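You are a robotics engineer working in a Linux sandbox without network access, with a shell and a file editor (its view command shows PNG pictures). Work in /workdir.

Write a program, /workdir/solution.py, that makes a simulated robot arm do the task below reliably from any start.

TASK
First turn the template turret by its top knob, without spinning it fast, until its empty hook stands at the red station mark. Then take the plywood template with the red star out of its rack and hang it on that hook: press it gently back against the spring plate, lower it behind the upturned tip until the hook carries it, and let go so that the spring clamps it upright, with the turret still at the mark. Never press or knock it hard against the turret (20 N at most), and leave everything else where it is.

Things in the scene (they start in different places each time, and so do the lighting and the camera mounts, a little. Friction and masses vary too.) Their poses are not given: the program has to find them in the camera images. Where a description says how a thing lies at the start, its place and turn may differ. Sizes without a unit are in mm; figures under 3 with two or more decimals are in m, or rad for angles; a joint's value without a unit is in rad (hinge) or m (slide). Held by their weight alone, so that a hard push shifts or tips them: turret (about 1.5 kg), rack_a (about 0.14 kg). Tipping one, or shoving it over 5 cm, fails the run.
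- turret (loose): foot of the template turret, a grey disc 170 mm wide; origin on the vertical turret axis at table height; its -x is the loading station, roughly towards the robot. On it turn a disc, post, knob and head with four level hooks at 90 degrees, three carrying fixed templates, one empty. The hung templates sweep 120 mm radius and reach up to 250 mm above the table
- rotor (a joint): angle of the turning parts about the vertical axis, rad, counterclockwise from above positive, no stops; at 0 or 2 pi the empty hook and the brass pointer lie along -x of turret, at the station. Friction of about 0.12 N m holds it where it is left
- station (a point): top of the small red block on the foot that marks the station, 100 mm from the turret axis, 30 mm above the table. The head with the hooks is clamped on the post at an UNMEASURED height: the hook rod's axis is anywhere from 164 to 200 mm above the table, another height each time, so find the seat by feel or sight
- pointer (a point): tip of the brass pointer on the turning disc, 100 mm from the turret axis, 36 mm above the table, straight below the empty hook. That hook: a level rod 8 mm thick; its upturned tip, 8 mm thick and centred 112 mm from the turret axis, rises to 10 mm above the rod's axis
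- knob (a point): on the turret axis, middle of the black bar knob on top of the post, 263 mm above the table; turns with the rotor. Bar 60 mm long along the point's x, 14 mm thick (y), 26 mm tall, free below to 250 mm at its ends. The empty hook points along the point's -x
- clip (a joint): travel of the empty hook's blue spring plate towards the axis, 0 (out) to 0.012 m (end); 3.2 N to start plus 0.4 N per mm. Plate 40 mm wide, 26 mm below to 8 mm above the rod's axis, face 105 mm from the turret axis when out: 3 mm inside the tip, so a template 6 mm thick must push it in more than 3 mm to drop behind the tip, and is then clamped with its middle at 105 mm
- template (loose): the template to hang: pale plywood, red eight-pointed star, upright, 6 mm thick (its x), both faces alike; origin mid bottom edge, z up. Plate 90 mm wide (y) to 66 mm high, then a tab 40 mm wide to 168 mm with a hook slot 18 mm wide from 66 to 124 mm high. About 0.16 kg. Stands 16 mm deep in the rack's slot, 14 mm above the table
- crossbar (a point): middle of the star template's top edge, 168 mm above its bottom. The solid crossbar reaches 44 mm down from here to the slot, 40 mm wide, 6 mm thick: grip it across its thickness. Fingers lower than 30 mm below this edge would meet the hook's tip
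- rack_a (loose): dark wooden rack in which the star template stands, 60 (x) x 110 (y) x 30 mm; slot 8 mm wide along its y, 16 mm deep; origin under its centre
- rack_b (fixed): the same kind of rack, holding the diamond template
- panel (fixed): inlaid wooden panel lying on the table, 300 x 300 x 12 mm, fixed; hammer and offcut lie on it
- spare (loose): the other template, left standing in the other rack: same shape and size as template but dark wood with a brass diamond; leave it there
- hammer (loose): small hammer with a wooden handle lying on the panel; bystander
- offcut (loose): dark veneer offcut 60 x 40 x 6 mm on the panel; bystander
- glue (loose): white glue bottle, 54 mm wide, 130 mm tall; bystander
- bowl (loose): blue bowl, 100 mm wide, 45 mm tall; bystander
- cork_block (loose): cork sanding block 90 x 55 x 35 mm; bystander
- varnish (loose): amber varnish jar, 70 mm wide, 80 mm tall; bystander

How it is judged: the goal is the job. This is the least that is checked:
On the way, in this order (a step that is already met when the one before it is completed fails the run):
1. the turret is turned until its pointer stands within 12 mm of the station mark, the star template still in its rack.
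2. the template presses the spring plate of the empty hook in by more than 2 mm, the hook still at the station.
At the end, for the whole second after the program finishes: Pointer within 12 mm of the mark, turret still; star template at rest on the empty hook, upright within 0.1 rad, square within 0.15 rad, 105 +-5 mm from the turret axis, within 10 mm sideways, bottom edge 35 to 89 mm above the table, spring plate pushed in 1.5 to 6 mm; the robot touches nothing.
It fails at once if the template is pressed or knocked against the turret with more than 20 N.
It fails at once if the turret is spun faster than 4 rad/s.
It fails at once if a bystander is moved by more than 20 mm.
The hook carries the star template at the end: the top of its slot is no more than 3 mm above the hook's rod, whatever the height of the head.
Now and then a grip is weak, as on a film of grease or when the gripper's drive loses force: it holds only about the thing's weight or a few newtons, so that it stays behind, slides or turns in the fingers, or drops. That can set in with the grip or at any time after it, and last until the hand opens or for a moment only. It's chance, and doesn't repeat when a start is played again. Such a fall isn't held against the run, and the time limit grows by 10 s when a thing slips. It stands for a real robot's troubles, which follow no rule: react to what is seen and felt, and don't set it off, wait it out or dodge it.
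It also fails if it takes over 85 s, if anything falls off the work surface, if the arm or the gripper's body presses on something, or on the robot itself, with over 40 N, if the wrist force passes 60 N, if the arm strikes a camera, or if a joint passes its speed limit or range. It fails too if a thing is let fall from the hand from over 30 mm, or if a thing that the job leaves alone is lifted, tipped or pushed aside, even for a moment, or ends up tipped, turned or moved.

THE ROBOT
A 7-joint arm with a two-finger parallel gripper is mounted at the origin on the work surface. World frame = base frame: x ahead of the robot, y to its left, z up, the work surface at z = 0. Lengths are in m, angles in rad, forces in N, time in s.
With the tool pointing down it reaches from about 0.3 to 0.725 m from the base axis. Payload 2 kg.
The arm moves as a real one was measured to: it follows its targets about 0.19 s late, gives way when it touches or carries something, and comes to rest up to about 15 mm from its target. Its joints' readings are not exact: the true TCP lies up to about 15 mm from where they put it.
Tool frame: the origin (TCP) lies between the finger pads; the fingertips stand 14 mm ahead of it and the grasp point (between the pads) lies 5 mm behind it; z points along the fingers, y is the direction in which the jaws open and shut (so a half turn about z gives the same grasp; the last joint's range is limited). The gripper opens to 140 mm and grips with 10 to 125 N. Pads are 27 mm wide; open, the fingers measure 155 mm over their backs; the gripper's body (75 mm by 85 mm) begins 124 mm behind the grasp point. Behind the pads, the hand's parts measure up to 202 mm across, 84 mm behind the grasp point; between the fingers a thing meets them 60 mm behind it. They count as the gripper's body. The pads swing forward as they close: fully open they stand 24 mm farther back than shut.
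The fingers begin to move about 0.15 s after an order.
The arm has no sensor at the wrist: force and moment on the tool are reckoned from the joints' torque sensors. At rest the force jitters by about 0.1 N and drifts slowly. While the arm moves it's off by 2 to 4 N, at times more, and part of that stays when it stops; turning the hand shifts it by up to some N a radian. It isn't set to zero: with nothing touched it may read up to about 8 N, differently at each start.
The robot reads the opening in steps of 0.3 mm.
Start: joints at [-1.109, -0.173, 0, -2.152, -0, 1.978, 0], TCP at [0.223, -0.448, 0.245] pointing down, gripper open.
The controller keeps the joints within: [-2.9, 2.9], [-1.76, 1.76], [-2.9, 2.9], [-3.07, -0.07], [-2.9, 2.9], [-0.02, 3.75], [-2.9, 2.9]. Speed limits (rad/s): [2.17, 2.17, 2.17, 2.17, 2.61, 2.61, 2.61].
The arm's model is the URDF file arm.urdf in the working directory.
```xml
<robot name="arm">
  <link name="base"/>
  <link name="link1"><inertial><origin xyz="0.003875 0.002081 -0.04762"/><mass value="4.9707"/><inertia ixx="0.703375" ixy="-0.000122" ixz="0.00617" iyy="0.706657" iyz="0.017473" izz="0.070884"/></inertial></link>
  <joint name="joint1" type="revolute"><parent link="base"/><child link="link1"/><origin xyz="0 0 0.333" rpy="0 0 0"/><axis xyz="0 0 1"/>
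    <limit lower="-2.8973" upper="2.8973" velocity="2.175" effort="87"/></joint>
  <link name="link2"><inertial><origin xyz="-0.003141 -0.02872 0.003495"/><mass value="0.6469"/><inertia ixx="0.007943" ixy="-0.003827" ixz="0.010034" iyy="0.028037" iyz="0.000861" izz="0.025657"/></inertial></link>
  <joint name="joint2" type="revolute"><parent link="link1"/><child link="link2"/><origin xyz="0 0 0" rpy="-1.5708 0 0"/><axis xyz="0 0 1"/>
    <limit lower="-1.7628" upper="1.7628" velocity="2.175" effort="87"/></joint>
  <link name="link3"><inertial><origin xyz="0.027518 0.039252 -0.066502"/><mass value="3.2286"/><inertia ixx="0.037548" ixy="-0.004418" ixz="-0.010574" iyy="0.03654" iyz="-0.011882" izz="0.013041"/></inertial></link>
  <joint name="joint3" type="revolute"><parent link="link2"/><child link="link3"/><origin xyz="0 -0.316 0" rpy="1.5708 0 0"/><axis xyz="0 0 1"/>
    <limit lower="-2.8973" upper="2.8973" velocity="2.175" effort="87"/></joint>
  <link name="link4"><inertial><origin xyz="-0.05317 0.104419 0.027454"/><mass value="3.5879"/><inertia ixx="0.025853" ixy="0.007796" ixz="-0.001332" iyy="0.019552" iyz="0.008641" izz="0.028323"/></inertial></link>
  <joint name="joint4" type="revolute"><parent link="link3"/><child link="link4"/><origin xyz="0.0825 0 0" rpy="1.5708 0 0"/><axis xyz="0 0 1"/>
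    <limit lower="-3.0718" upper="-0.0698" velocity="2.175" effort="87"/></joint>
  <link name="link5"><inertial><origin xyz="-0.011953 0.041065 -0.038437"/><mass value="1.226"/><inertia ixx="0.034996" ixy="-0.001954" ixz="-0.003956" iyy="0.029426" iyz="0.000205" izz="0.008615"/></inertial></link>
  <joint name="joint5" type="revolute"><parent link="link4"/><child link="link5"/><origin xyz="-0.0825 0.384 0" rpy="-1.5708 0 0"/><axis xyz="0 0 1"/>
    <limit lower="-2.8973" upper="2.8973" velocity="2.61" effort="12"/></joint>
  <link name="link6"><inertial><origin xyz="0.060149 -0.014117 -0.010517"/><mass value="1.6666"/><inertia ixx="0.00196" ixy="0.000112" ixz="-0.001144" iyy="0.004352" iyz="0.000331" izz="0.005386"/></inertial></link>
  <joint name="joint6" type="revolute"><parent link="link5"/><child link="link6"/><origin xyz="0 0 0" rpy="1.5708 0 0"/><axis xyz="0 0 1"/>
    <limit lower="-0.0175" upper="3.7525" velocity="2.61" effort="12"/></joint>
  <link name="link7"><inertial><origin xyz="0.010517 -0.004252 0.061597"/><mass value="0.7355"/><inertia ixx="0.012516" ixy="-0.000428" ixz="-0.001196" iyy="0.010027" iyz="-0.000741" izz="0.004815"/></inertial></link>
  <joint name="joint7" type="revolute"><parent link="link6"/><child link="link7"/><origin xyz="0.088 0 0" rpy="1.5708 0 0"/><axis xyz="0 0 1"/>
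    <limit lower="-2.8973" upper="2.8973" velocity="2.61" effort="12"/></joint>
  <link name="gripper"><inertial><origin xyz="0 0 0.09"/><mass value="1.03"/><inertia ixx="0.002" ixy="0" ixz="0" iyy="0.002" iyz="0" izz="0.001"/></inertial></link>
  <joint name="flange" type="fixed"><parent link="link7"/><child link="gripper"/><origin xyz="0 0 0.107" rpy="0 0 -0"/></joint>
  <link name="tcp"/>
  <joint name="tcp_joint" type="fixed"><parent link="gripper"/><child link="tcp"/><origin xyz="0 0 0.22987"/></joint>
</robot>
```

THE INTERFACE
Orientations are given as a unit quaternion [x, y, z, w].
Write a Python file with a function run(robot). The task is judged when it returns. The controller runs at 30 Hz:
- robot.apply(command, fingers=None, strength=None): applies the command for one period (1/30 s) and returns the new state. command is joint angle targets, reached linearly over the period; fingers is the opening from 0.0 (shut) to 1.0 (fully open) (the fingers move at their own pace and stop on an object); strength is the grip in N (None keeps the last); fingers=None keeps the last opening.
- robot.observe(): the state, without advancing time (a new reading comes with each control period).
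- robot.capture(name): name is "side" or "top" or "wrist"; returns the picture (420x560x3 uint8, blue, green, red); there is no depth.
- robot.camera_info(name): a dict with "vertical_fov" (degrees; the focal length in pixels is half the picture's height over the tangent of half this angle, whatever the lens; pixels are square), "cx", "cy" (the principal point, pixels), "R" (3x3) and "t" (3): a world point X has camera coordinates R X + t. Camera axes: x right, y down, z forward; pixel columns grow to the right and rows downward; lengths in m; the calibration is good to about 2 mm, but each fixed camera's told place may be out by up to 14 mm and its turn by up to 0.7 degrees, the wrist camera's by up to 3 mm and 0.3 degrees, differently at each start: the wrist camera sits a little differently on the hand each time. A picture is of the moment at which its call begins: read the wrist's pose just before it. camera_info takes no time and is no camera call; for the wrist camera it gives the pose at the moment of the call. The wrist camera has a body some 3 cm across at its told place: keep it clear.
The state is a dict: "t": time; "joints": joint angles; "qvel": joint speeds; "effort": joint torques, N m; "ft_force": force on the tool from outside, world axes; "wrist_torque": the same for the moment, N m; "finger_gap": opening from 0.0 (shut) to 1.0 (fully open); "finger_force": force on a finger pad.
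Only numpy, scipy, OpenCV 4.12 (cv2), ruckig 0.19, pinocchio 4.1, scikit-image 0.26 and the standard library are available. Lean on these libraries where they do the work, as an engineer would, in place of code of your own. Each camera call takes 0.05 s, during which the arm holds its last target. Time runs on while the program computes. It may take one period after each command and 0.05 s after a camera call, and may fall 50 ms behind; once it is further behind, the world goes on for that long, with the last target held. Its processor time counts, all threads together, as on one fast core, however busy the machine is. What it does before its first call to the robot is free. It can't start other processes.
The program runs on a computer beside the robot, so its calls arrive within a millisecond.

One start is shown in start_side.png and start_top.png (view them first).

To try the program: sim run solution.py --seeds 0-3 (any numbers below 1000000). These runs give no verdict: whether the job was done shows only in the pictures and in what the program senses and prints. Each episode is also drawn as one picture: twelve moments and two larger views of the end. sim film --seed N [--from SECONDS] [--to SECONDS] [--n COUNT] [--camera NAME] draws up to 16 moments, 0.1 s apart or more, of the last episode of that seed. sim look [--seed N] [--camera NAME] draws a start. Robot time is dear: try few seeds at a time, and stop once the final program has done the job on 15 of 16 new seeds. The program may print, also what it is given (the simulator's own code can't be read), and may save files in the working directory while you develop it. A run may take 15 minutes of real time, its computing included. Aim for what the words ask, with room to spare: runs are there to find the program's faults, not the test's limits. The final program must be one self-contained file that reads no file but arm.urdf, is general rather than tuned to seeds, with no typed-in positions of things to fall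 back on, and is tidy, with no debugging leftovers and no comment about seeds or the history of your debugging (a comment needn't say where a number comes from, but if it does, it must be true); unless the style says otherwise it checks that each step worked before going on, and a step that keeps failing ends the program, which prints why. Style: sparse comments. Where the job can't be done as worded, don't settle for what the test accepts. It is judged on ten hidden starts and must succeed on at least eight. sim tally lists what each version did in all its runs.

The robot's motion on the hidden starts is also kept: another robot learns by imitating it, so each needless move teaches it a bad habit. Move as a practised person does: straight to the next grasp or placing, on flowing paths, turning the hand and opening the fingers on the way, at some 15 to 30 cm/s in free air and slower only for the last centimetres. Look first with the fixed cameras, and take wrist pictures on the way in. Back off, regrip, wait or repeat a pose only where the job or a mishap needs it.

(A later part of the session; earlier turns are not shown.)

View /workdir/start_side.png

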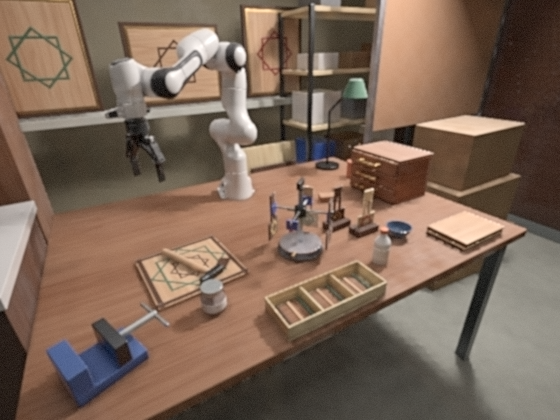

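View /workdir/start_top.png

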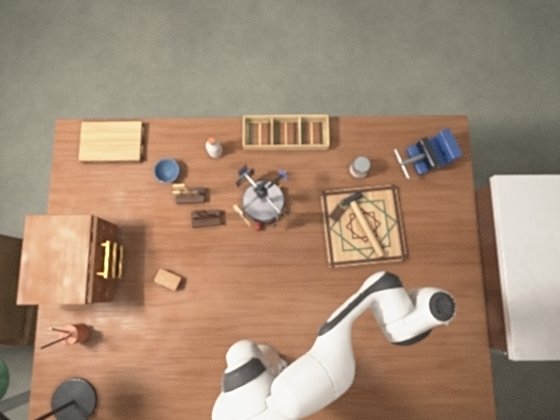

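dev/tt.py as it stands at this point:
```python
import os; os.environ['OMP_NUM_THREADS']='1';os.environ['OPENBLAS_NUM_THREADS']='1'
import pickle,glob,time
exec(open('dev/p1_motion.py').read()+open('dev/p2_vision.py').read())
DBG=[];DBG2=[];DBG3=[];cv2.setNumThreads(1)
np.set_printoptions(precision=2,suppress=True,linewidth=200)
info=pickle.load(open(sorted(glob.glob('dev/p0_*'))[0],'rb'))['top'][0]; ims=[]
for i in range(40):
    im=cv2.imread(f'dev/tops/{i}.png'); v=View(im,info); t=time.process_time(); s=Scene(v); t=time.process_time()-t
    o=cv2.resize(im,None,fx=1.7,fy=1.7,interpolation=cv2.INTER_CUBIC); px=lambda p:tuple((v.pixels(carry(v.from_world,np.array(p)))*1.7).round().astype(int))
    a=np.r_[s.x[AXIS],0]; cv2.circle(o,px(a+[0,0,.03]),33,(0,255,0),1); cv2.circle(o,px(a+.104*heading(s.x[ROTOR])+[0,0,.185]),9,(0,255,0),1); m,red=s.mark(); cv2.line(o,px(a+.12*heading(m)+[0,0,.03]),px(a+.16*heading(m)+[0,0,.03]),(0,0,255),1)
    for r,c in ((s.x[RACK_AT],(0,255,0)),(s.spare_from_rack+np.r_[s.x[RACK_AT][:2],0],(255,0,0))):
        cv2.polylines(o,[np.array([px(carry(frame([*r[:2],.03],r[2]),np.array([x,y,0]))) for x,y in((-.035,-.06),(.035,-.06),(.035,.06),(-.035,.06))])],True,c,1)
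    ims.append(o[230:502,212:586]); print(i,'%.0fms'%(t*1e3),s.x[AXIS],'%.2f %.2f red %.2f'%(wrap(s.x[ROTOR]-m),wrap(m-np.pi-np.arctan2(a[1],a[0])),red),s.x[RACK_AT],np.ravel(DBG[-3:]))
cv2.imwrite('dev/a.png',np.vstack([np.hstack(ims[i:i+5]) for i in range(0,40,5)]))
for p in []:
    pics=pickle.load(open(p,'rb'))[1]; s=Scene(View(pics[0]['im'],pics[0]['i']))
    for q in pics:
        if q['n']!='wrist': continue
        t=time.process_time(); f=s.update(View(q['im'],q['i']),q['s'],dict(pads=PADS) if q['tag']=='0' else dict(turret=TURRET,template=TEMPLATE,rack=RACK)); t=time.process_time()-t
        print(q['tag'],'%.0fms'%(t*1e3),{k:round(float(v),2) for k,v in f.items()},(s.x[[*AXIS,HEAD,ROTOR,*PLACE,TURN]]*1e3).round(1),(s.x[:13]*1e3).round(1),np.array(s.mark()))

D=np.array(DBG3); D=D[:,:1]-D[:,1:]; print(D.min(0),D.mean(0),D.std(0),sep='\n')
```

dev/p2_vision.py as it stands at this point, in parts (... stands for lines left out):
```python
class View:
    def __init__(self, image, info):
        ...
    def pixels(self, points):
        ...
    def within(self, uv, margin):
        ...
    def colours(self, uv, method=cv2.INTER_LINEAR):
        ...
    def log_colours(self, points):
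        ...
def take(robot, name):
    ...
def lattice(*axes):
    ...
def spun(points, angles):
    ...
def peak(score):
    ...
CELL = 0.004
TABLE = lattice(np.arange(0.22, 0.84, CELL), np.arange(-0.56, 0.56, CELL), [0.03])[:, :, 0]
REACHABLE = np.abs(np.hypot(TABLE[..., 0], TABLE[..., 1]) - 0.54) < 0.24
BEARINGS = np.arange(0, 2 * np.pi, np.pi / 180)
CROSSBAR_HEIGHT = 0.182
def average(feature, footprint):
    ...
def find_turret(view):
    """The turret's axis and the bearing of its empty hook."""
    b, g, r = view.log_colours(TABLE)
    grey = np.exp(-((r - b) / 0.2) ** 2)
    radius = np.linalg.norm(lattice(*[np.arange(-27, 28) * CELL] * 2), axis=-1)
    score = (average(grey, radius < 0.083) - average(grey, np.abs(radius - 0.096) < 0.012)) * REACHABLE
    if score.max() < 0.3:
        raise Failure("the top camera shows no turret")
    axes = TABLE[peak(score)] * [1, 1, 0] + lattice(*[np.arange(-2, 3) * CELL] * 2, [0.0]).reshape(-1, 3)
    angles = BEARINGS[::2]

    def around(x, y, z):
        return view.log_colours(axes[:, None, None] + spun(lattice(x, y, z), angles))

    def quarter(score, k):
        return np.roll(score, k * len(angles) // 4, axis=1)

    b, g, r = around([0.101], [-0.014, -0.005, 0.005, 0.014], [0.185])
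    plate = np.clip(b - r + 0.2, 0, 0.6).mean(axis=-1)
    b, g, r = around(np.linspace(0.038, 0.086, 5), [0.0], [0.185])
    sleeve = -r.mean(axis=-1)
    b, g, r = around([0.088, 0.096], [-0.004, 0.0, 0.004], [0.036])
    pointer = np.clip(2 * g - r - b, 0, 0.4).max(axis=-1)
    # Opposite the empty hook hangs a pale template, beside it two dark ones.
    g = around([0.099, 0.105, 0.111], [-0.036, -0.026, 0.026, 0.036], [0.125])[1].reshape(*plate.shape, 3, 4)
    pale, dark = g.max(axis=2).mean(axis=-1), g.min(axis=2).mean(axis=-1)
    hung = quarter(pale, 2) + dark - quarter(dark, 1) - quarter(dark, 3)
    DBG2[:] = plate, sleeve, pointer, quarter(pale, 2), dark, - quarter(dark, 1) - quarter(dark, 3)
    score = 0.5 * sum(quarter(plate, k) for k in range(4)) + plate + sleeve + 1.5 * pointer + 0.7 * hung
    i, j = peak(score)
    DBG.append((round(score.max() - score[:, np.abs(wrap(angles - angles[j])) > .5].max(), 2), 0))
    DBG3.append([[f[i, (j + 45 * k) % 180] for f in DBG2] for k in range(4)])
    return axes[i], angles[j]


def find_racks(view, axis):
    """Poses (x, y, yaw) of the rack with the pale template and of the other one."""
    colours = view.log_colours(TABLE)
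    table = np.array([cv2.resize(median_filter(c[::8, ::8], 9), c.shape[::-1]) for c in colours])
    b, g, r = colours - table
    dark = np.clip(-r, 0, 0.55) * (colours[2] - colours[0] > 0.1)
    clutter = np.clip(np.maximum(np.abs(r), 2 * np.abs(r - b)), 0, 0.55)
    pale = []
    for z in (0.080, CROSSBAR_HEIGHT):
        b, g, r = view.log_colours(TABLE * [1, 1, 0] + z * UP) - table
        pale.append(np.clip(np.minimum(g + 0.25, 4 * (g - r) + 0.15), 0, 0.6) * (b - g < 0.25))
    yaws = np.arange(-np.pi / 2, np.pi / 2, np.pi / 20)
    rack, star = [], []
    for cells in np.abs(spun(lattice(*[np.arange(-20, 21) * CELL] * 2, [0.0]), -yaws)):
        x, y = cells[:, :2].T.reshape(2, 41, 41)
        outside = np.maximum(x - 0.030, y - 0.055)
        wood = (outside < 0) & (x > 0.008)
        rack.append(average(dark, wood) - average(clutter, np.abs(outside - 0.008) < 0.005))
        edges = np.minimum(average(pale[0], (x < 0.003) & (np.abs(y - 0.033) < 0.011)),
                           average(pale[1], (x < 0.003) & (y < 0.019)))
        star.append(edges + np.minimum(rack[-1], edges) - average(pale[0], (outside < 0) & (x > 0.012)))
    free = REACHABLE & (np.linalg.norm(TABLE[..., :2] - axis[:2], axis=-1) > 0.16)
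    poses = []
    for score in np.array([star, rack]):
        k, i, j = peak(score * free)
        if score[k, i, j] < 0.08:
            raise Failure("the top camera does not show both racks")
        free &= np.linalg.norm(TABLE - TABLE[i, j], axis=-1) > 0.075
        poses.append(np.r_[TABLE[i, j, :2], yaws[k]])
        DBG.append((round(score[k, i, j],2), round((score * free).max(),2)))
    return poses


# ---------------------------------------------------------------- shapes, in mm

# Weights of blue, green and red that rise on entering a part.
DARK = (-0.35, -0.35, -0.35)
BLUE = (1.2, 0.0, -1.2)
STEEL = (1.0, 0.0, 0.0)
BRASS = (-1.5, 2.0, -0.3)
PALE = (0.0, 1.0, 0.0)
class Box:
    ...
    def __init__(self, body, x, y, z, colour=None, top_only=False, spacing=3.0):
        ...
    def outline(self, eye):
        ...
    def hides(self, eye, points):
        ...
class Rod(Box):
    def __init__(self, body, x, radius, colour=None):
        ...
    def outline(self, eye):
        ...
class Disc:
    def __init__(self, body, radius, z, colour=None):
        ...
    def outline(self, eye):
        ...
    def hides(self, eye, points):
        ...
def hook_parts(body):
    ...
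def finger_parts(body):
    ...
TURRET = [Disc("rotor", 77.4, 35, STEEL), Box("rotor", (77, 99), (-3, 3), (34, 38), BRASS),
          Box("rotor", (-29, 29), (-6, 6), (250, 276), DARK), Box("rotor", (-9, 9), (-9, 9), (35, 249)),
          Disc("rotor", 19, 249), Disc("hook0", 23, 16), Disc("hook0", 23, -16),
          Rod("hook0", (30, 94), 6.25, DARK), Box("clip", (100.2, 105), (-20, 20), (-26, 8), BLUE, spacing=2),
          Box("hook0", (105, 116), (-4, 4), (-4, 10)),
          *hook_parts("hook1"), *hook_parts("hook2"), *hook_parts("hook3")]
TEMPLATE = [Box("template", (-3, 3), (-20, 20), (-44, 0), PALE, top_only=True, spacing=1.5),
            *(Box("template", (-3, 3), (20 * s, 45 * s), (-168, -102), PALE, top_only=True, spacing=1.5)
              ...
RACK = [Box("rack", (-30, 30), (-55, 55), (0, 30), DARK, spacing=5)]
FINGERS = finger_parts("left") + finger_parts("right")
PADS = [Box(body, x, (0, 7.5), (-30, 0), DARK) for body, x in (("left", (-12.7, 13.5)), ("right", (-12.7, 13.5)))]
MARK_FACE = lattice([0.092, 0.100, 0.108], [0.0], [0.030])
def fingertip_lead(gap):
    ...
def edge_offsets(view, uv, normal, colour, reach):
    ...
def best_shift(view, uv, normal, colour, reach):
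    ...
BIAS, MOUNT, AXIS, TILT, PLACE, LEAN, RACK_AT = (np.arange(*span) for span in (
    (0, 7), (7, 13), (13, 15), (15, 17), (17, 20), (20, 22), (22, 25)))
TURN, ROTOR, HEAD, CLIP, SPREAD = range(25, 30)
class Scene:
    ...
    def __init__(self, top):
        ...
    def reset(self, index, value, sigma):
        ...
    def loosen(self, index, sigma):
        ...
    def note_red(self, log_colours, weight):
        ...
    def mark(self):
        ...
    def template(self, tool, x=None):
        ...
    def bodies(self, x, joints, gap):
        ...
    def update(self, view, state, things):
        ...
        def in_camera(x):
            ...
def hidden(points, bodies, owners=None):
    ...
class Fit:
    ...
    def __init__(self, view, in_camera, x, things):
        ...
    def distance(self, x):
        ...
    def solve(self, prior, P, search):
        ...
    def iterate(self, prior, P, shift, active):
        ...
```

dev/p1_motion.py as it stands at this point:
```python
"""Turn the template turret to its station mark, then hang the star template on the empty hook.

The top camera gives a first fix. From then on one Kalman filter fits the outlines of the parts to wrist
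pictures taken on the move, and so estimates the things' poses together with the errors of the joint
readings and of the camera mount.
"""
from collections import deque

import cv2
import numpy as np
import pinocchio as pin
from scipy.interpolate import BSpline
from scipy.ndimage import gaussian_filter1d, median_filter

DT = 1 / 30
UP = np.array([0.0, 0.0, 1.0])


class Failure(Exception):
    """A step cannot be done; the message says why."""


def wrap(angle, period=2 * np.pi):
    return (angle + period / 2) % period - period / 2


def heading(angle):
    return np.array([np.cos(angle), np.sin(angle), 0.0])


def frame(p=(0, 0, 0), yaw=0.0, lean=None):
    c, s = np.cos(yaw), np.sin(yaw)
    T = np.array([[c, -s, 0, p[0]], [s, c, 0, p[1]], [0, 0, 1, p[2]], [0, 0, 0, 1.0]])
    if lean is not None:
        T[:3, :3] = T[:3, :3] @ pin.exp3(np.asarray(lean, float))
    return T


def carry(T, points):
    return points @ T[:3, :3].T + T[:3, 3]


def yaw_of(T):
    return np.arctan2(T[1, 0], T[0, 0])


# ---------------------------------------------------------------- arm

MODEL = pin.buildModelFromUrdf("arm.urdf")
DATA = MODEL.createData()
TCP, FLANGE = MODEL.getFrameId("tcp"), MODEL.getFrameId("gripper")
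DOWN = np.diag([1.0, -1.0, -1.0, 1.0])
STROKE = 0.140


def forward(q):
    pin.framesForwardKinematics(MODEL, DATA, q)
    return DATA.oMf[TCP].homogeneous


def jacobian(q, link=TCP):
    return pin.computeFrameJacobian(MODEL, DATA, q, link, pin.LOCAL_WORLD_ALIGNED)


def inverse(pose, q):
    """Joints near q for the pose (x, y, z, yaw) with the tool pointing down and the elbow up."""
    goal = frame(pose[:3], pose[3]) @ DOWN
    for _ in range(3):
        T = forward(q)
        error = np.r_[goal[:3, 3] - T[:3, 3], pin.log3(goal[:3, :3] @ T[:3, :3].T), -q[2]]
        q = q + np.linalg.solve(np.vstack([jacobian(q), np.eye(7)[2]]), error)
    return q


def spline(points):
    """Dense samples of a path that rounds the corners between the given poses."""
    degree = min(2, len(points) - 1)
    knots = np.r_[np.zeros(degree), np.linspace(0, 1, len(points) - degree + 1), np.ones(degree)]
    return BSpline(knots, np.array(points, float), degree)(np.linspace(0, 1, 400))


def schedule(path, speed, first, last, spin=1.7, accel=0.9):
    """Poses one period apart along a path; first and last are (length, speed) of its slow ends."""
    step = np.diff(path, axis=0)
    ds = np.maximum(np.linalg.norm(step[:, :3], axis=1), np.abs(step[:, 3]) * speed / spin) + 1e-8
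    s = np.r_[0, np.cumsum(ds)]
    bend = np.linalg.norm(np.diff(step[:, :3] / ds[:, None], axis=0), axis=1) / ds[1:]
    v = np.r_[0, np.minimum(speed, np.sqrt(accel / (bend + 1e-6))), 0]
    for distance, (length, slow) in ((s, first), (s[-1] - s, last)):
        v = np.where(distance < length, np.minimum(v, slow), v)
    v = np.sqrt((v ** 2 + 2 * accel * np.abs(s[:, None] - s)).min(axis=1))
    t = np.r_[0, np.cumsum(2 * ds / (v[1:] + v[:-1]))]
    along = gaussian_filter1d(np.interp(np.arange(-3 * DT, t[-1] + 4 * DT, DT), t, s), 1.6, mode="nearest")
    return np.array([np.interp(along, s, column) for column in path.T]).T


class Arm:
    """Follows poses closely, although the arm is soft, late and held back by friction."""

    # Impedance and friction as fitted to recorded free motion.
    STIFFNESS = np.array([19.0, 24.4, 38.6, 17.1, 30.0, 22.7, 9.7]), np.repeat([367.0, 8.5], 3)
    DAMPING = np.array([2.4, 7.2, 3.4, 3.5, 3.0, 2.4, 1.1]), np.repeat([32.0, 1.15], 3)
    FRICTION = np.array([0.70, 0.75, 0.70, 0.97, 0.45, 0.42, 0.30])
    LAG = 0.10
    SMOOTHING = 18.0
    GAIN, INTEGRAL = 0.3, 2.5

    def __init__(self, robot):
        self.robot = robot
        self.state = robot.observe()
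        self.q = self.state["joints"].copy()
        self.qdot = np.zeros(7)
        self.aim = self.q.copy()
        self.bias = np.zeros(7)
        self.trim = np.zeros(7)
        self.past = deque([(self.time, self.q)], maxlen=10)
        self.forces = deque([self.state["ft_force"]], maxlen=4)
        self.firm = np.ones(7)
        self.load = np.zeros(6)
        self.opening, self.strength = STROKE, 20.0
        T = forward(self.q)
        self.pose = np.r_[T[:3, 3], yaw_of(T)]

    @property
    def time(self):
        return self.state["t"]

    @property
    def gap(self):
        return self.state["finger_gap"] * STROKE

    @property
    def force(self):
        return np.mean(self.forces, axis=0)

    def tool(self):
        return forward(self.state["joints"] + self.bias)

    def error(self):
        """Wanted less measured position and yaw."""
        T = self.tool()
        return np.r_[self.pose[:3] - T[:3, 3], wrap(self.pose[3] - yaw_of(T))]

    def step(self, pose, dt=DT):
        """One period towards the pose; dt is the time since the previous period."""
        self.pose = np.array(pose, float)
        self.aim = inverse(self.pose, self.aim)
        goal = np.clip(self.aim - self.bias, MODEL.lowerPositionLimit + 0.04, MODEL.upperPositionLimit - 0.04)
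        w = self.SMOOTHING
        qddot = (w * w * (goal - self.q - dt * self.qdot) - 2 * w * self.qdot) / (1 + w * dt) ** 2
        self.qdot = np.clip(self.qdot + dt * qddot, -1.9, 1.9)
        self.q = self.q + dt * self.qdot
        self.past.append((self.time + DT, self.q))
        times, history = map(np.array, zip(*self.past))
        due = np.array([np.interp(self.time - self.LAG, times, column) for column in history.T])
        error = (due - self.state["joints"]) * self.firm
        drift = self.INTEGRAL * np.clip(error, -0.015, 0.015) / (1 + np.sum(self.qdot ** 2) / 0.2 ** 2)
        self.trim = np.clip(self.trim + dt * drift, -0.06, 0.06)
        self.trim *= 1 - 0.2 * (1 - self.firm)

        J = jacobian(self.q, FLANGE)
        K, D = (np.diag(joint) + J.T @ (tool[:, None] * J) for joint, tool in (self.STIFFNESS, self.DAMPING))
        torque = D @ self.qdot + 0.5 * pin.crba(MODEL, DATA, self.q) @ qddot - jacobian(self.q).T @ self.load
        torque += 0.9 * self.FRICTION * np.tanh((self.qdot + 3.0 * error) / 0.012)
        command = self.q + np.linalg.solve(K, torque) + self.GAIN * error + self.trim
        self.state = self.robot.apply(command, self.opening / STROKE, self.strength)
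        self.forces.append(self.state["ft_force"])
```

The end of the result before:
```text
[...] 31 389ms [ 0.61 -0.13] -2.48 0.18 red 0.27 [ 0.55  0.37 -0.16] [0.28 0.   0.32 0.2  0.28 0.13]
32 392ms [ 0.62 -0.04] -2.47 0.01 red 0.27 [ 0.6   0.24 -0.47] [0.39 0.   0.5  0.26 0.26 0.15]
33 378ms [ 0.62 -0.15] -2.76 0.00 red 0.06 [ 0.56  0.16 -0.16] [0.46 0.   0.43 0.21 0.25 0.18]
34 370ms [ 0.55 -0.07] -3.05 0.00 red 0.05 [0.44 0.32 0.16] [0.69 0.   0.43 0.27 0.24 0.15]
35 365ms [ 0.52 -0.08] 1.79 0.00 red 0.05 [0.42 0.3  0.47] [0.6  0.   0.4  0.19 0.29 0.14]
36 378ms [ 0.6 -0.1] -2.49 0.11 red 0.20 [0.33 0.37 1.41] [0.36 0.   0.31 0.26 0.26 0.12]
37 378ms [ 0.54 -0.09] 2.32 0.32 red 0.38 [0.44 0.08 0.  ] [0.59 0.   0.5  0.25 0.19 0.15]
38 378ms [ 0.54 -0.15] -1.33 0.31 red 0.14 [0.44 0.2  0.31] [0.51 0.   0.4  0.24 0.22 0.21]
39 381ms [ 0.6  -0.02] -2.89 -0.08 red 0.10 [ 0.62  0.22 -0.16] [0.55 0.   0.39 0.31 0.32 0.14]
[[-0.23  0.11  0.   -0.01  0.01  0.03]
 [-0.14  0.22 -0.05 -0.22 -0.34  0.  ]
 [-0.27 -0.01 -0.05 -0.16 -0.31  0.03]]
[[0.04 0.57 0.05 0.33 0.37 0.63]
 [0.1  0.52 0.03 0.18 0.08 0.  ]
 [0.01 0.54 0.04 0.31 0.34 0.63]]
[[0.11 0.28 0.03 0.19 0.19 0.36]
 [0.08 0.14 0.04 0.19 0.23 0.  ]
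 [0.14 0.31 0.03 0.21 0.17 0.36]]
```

```bash
cd /workdir; python - <<'E'
import re
s=open('dev/p2_vision.py').read()
a=s.index("def find_racks"); b=s.index("# ---------------------------------------------------------------- shapes")
s=s[:a]+'''# Rack, plate, shoulders, tab and top edge in painting order, and their shades with the pale and the dark template.
SKETCH = np.array([lattice([-x, x], [-y, y], z).reshape(8, 3) for x, y, z in (
    (30, 55, [0, 30]), (3, 45, [30, 80]), (3, 45, [80, 80]), (3, 20, [80, 182]), (3, 20, [182, 182]))]) / 1000
SHADES = np.array([(-0.6, 0.0, 0.4, -0.1, 0.4), (-0.6, -0.7, -0.5, -0.7, -0.5)])


def sketches(view, place, yaws, half, zoom=4):
    """How a rack with either template looks from the camera, in a window about the place."""
    middle = np.round(view.pixels(carry(view.from_world, place + 0.07 * UP)))
    corners = view.pixels(carry(view.from_world, place + spun(SKETCH, yaws))).reshape(len(yaws), -1, 8, 2)
    for solids in np.round((corners - middle + half + 0.5) * zoom - 0.5).astype(np.int32):
        canvas = np.zeros(((2 * half + 1) * zoom,) * 2 + (2,), np.float32)
        for solid, shade in zip(solids, SHADES.T):
            cv2.fillConvexPoly(canvas, cv2.convexHull(solid), shade.tolist())
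        small = cv2.resize(canvas, None, fx=1 / zoom, fy=1 / zoom, interpolation=cv2.INTER_AREA)
        yield middle, cv2.split(cv2.GaussianBlur(small, (0, 0), 0.7))


def find_racks(view, axis):
    """Poses (x, y, yaw) of the rack with the pale template and of the other one."""
    b, _, r = view.log_colours(TABLE)
    table = cv2.resize(median_filter(r[::8, ::8], 9), r.shape[::-1])
    dark = cv2.GaussianBlur(np.clip(table - r, 0, 0.6) * (r - b > 0.1), (0, 0), 0.02 / CELL)
    dark *= REACHABLE & (np.linalg.norm(TABLE[..., :2] - axis[:2], axis=-1) > 0.17)
    green = np.log(view.image[..., 1] + 8)
    yaws, half, slack = np.arange(-np.pi / 2, np.pi / 2, np.pi / 20), 22, 8
    matches = []
    for i, j in peak_local_max(dark, min_distance=8, num_peaks=10, exclude_border=False):
        place = TABLE[i, j] * [1, 1, 0]
        nearby = place + lattice(*[np.arange(-12, 13) * CELL] * 2, [0.0]).reshape(-1, 3)
        shifts = view.pixels(carry(view.from_world, nearby)) - view.pixels(carry(view.from_world, place))
        for yaw, (middle, pair) in zip(yaws, sketches(view, place, yaws, half)):
            window = cv2.getRectSubPix(green, (2 * (half + slack) + 1,) * 2, middle.tolist())
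            for kind, sketch in enumerate(pair):
                _, score, _, at = cv2.minMaxLoc(cv2.matchTemplate(window, sketch, cv2.TM_CCOEFF_NORMED))
                x, y, _ = nearby[np.argmin(np.abs(shifts + slack - at).sum(axis=1))]
                matches.append((score, kind, x, y, yaw))
    matches = np.array(sorted(matches, reverse=True))
    # Each place counts as the kind of rack that it matches best.
    best = []
    for match in matches:
        if all(np.linalg.norm(match[2:4] - other[2:4]) > 0.06 for other in best):
            best.append(match)
    poses = [next((match[2:] for match in best if match[1] == kind and match[0] > 0.45), None) for kind in (0, 1)]
    DBG.append(np.array([[m[0] for m in best if m[1] == kind][:2] + [0, 0] for kind in (0, 1)], object))
    DBG[-1] = [x[:2] for x in DBG[-1]] + [[m[0] for m in matches if m[1] != k and np.linalg.norm(m[2:4] - poses[k][:2]) < .06][:1] * 2 for k in (0, 1)]
    if any(pose is None for pose in poses):
        raise Failure("the top camera does not show both racks")
    return poses


'''+s[b:]
s=s.replace("1.5 * pointer + 0.7 * hung","4 * pointer + 0.7 * hung")
open('dev/p2_vision.py','w').write(s)
s=open('dev/p1_motion.py').read()
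s=s.replace("median_filter\n","median_filter\nfrom skimage.feature import peak_local_max\n",1)
open('dev/p1_motion.py','w').write(s)
s=open('dev/tt.py').read()
s=s.replace("np.ravel(DBG[-3:])","DBG[-2][0],np.array(DBG[-1],float).ravel()")
open('dev/tt.py','w').write(s)
E
python dev/tt.py | cut -c1-170
```

View /workdir/dev/a.png

```text
Traceback (most recent call last):
  File "/workdir/dev/tt.py", line 8, in <module>
    im=cv2.imread(f'dev/tops/{i}.png'); v=View(im,info); t=time.process_time(); s=Scene(v); t=time.process_time()-t
                                                                                  ~~~~~^^^
  File "<string>", line 456, in __init__
  File "<string>", line 310, in find_racks
TypeError: 'NoneType' object is not subscriptable
```

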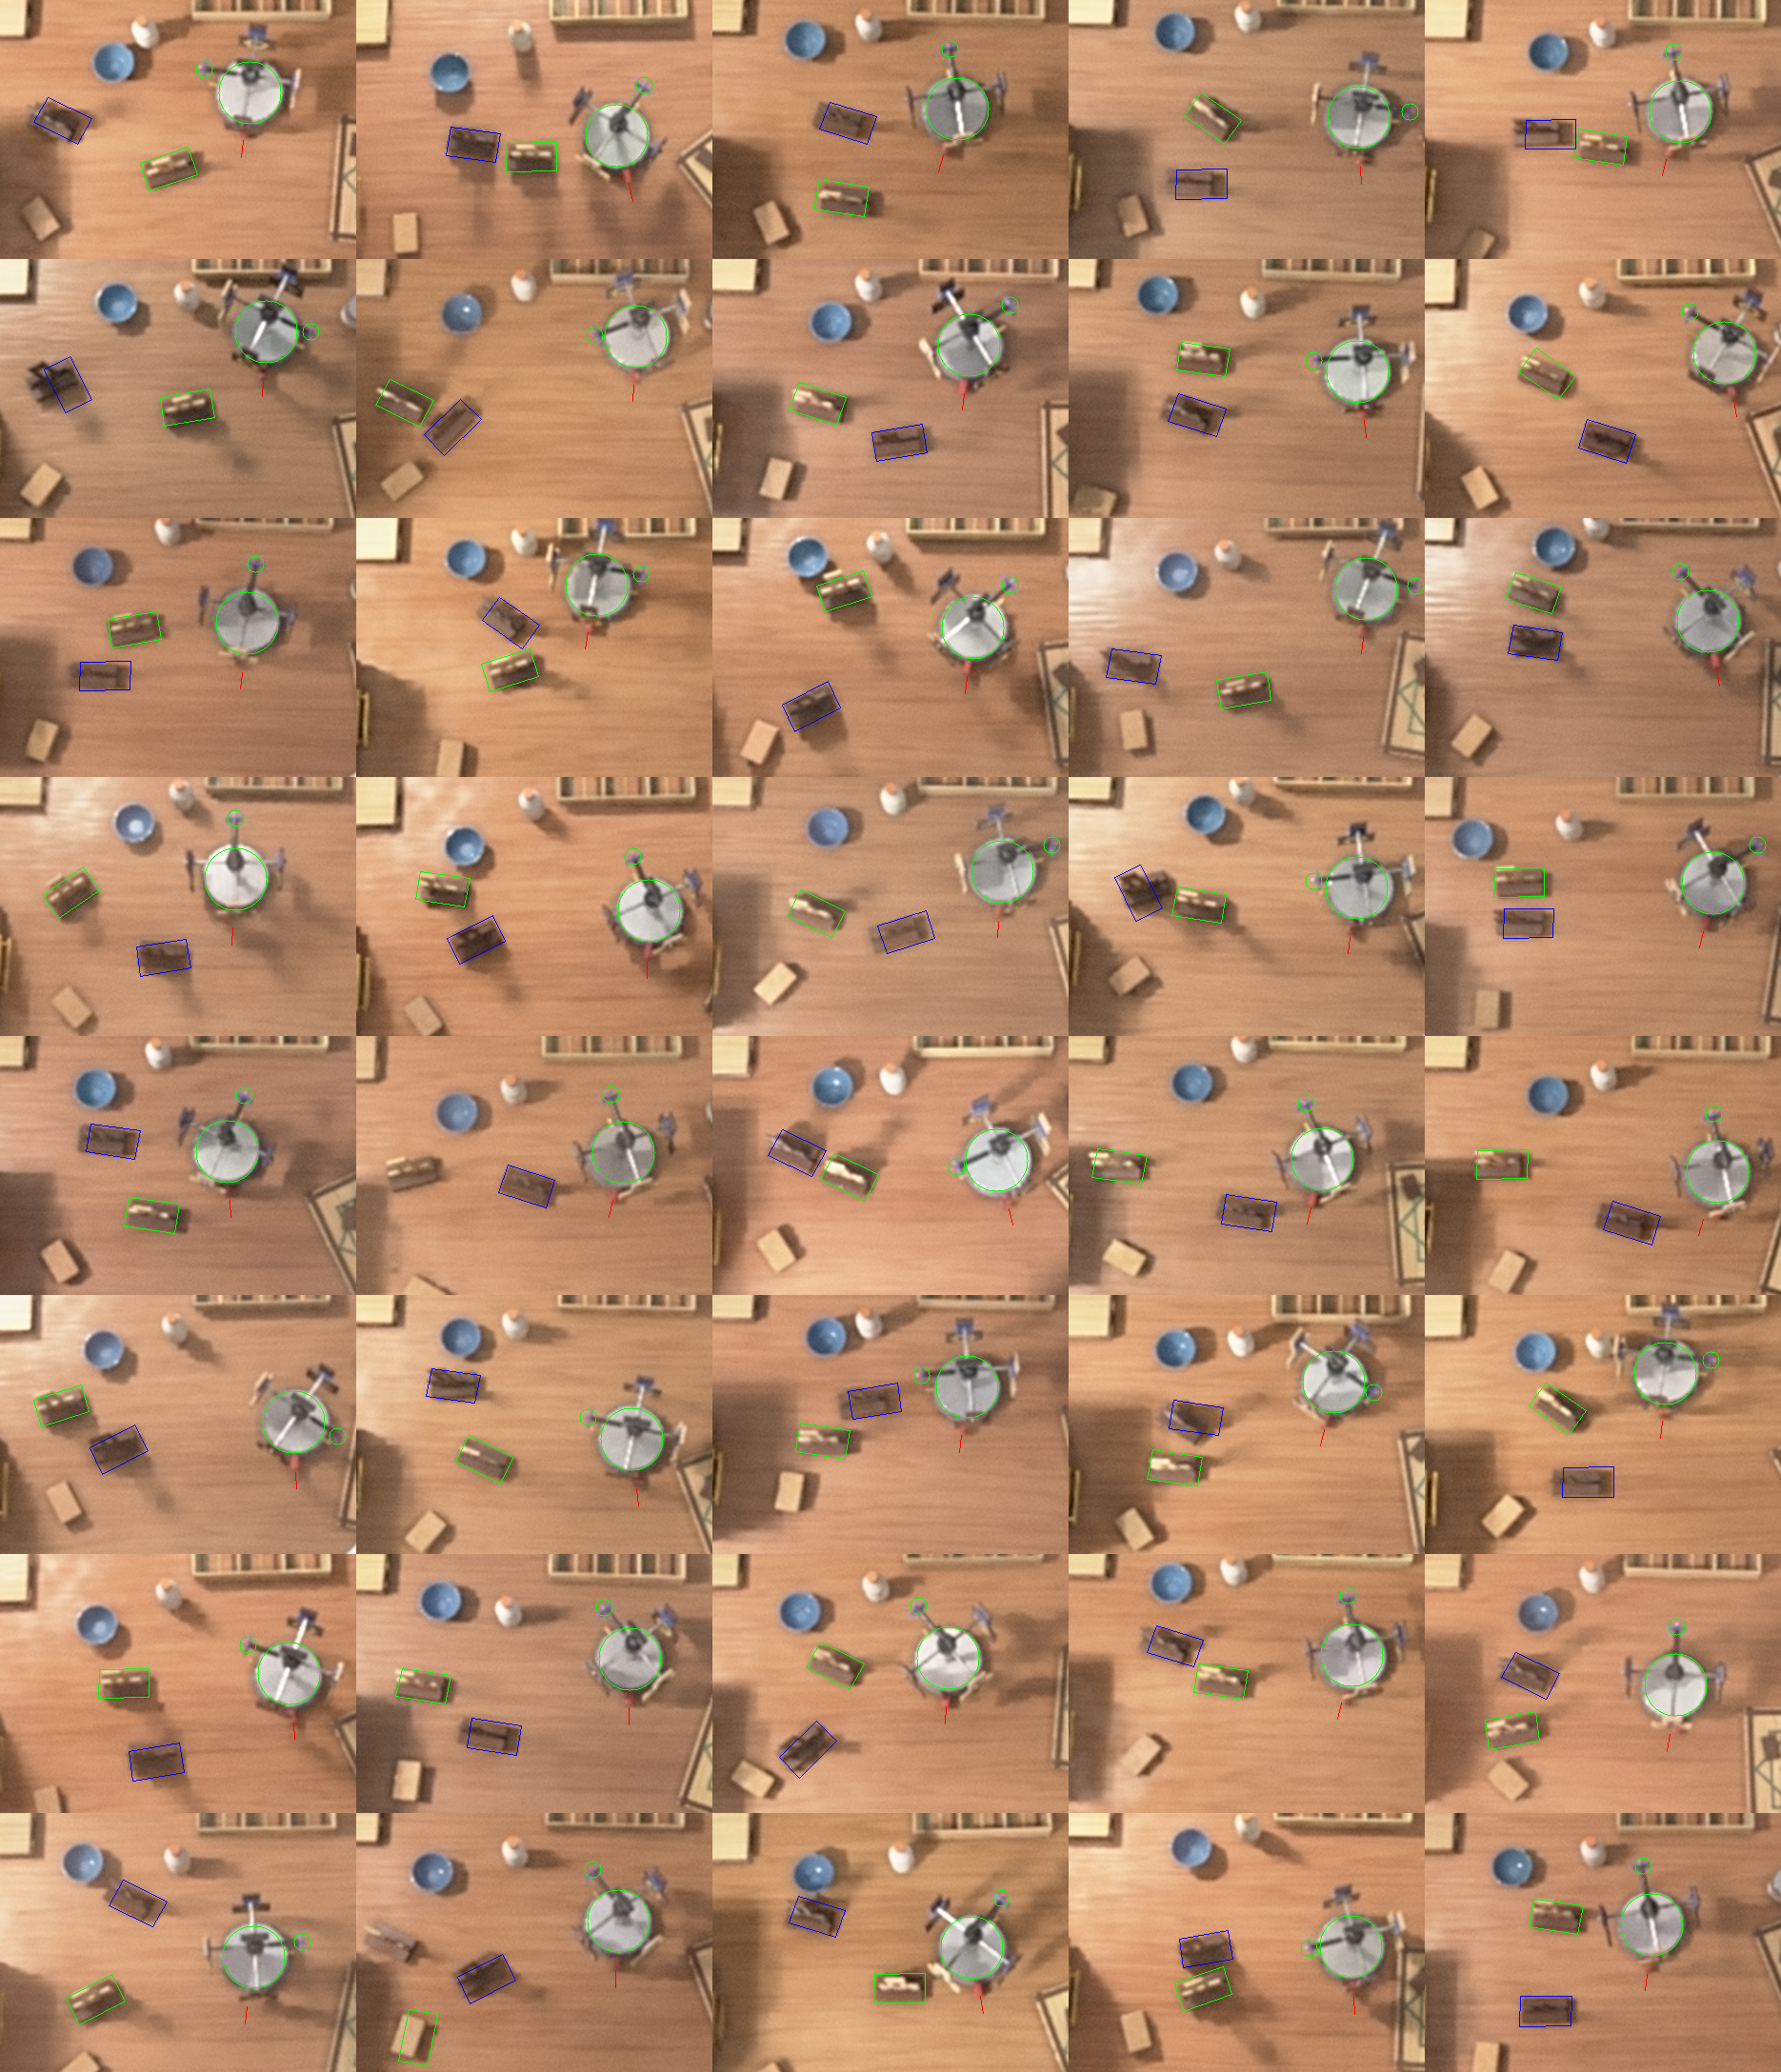

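```bash
cd /workdir; python - <<'E'
s=open('dev/p2_vision.py').read()
a=s.index("    matches = np.array(sorted("); b=s.index("# ---------------------------------------------------------------- shapes")
s=s[:a]+'''    stars, spares = np.array(matches)
    apart = np.linalg.norm(stars[:, None, 1:3] - spares[:, 1:3], axis=-1) > 0.075
    i, j = peak((stars[:, :1] + spares[:, 0]) * apart)
    DBG.append([stars[i, 0], stars[np.linalg.norm(stars[:, 1:3] - stars[i, 1:3], axis=1) > .06, 0].max(), spares[j, 0], spares[(np.linalg.norm(spares[:, 1:3] - spares[j, 1:3], axis=1) > .06), 0].max()])
    if min(stars[i, 0], spares[j, 0]) < 0.3:
        raise Failure("the top camera does not show both racks")
    return stars[i, 1:], spares[j, 1:]


'''+s[b:]
s=s.replace("    matches = []\n","    matches = [], []\n").replace("matches.append((score, kind, x, y, yaw))","matches[kind].append((score, x, y, yaw))")
s=s.replace("cv2.split(cv2.GaussianBlur(small, (0, 0), 0.7))","cv2.split(sharp(cv2.GaussianBlur(small, (0, 0), 0.7)))").replace("green = np.log(view.image[..., 1] + 8)","green = sharp(np.log(view.image[..., 1] + 8))")
s=s.replace("def sketches(",'''def sharp(image):
    return image - cv2.blur(image, (9, 9))


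def sketches(''')
open('dev/p2_vision.py','w').write(s)
E
python dev/tt.py | cut -c1-170
```

View /workdir/dev/a.png

```text
0 211ms [ 0.64 -0.07] -1.60 -0.03 red 0.14 [ 0.36  0.4  -0.94] 0.86 [0.43 0.4  0.42 0.36]
1 207ms [ 0.53 -0.09] 2.27 0.45 red 0.32 [0.49 0.11 0.  ] 0.53 [0.58 0.34 0.5  0.41]
2 181ms [ 0.6  -0.06] -2.69 -0.21 red 0.08 [ 0.34  0.36 -1.1 ] 0.25 [0.4  0.38 0.6  0.34]
3 189ms [ 0.58 -0.16] 1.35 0.32 red 0.10 [ 0.36  0.35 -1.26] 1.02 [0.48 0.34 0.33 0.32]
4 220ms [ 0.6  -0.08] -2.71 -0.15 red 0.10 [0.26 0.38 1.1 ] 0.54 [0.49 0.42 0.38 0.34]
5 219ms [ 0.69 -0.11] 1.23 0.08 red 0.16 [0.51 0.08 0.31] 1.18 [0.6  0.46 0.4  0.38]
6 215ms [ 0.68 -0.14] -1.16 0.14 red 0.21 [ 0.52  0.41 -0.47] 0.74 [0.47 0.37 0.34 0.41]
7 174ms [ 0.66 -0.09] 2.21 0.02 red 0.36 [0.34 0.35 1.26] 1.17 [0.47 0.38 0.45 0.33]
8 188ms [ 0.59 -0.17] -1.62 0.36 red 0.20 [ 0.49  0.24 -0.47] 0.88 [0.41 0.39 0.34 0.33]
9 185ms [ 0.64 -0.19] -2.32 0.45 red 0.25 [ 0.5  -0.39  0.31] 0.98 [0.35 0.37 0.38 0.34]
10 187ms [ 0.61 -0.06] 3.04 0.00 red 0.06 [0.6  0.21 0.16] 0.68 [0.53 0.51 0.45 0.35]
11 189ms [ 0.71 -0.05] 1.57 -0.10 red 0.11 [0.5  0.16 0.31] 1.09 [0.47 0.43 0.38 0.34]
12 225ms [ 0.6 -0.1] 2.37 0.03 red 0.30 [0.7  0.22 0.31] 0.83 [0.36 0.34 0.36 0.29]
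13 189ms [ 0.7  -0.19] 1.31 0.18 red 0.11 [0.46 0.11 0.16] 0.91 [0.54 0.36 0.39 0.34]
14 186ms [ 0.62 -0.15] -2.60 0.39 red 0.35 [0.34 0.39 0.94] 0.93 [0.47 0.35 0.44 0.34]
15 184ms [ 0.62 -0.04] -3.12 0.00 red 0.06 [0.59 0.36 0.63] 0.4 [0.55 0.4  0.46 0.44]
16 181ms [ 0.54 -0.17] -2.67 0.26 red 0.25 [ 0.6   0.32 -0.16] 0.72 [0.39 0.37 0.55 0.36]
17 186ms [ 0.64 -0.17] 1.91 0.16 red 0.15 [0.36 0.35 0.94] 0.92 [0.35 0.35 0.46 0.36]
18 217ms [ 0.6  -0.17] -1.22 0.04 red 0.17 [ 0.56  0.21 -0.16] 0.6 [0.42 0.41 0.49 0.35]
19 184ms [ 0.61 -0.16] 2.32 0.04 red 0.26 [ 0.32  0.35 -1.57] 1.12 [0.45 0.45 0.49 0.33]
20 185ms [ 0.59 -0.02] 2.68 0.07 red 0.13 [ 0.34  0.36 -1.1 ] 1.04 [0.43 0.38 0.49 0.34]
21 190ms [ 0.58 -0.11] -2.63 -0.04 red 0.21 [0.54 0.39 0.16] 0.47 [0.49 0.48 0.58 0.43]
22 190ms [ 0.56 -0.15] -1.38 0.49 red 0.14 [ 0.53  0.2  -0.47] 0.6 [0.57 0.51 0.4  0.41]
23 190ms [ 0.57 -0.08] -2.55 -0.10 red 0.31 [ 0.25 -0.32  0.63] 0.35 [0.34 0.31 0.41 0.37]
24 192ms [ 0.54 -0.17] -2.69 0.00 red 0.04 [0.29 0.31 1.1 ] 0.62 [0.5  0.5  0.48 0.4 ]
25 313ms [ 0.56 -0.18] 0.93 0.32 red 0.27 [0.61 0.38 0.31] 0.82 [0.48 0.42 0.51 0.41]
26 419ms [ 0.52 -0.13] -1.93 0.36 red 0.13 [ 0.47  0.22 -0.31] 0.62 [0.5  0.43 0.5  0.36]
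27 306ms [ 0.64 -0.08] -1.37 -0.00 red 0.14 [0.39 0.32 1.41] 0.81 [0.44 0.31 0.46 0.35]
28 280ms [ 0.66 -0.11] 1.15 -0.04 red 0.18 [ 0.32  0.34 -0.94] 0.34 [0.49 0.4  0.39 0.36]
29 301ms [ 0.68 -0.05] 1.54 0.00 red 0.08 [ 0.58  0.19 -0.79] 0.78 [0.43 0.41 0.46 0.36]
30 297ms [ 0.58 -0.16] -1.99 0.34 red 0.20 [0.56 0.23 0.  ] 0.82 [0.51 0.33 0.38 0.39]
31 346ms [ 0.61 -0.13] -2.48 0.18 red 0.27 [0.33 0.38 1.41] 0.39 [0.47 0.36 0.39 0.35]
32 429ms [ 0.62 -0.04] -2.47 0.01 red 0.27 [ 0.24 -0.31  0.79] 0.48 [0.34 0.34 0.34 0.33]
33 424ms [ 0.62 -0.15] -2.76 0.00 red 0.06 [0.38 0.34 0.94] 0.41 [0.41 0.35 0.34 0.33]
34 433ms [ 0.55 -0.07] -3.05 0.00 red 0.05 [ 0.34  0.31 -0.79] 0.65 [0.41 0.41 0.4  0.35]
35 302ms [ 0.52 -0.08] 1.79 0.00 red 0.05 [0.42 0.3  0.47] 0.74 [0.58 0.43 0.45 0.33]
36 207ms [ 0.6 -0.1] -2.49 0.11 red 0.20 [0.33 0.38 1.26] 0.46 [0.5  0.36 0.33 0.32]
37 192ms [ 0.54 -0.09] 2.32 0.33 red 0.37 [0.45 0.08 0.  ] 0.51 [0.66 0.41 0.31 0.29]
38 192ms [ 0.54 -0.15] -1.32 0.27 red 0.14 [0.45 0.2  0.31] 0.52 [0.43 0.35 0.33 0.32]
39 190ms [ 0.6  -0.02] -2.89 -0.08 red 0.10 [ 0.62  0.2  -0.16] 0.55 [0.41 0.4  0.65 0.39]
[[-0.23  0.11  0.   -0.01  0.01  0.03]
 [-0.    0.22 -0.04 -0.22 -0.34  0.  ]
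 [-0.27 -0.01 -0.05 -0.16 -0.31  0.03]]
[[0.04 0.57 0.05 0.32 0.36 0.62]
 [0.1  0.52 0.03 0.18 0.08 0.  ]
 [0.01 0.54 0.04 0.32 0.34 0.62]]
[[0.11 0.28 0.03 0.18 0.18 0.34]
 [0.07 0.14 0.04 0.19 0.24 0.  ]
 [0.14 0.31 0.03 0.21 0.16 0.34]]
```

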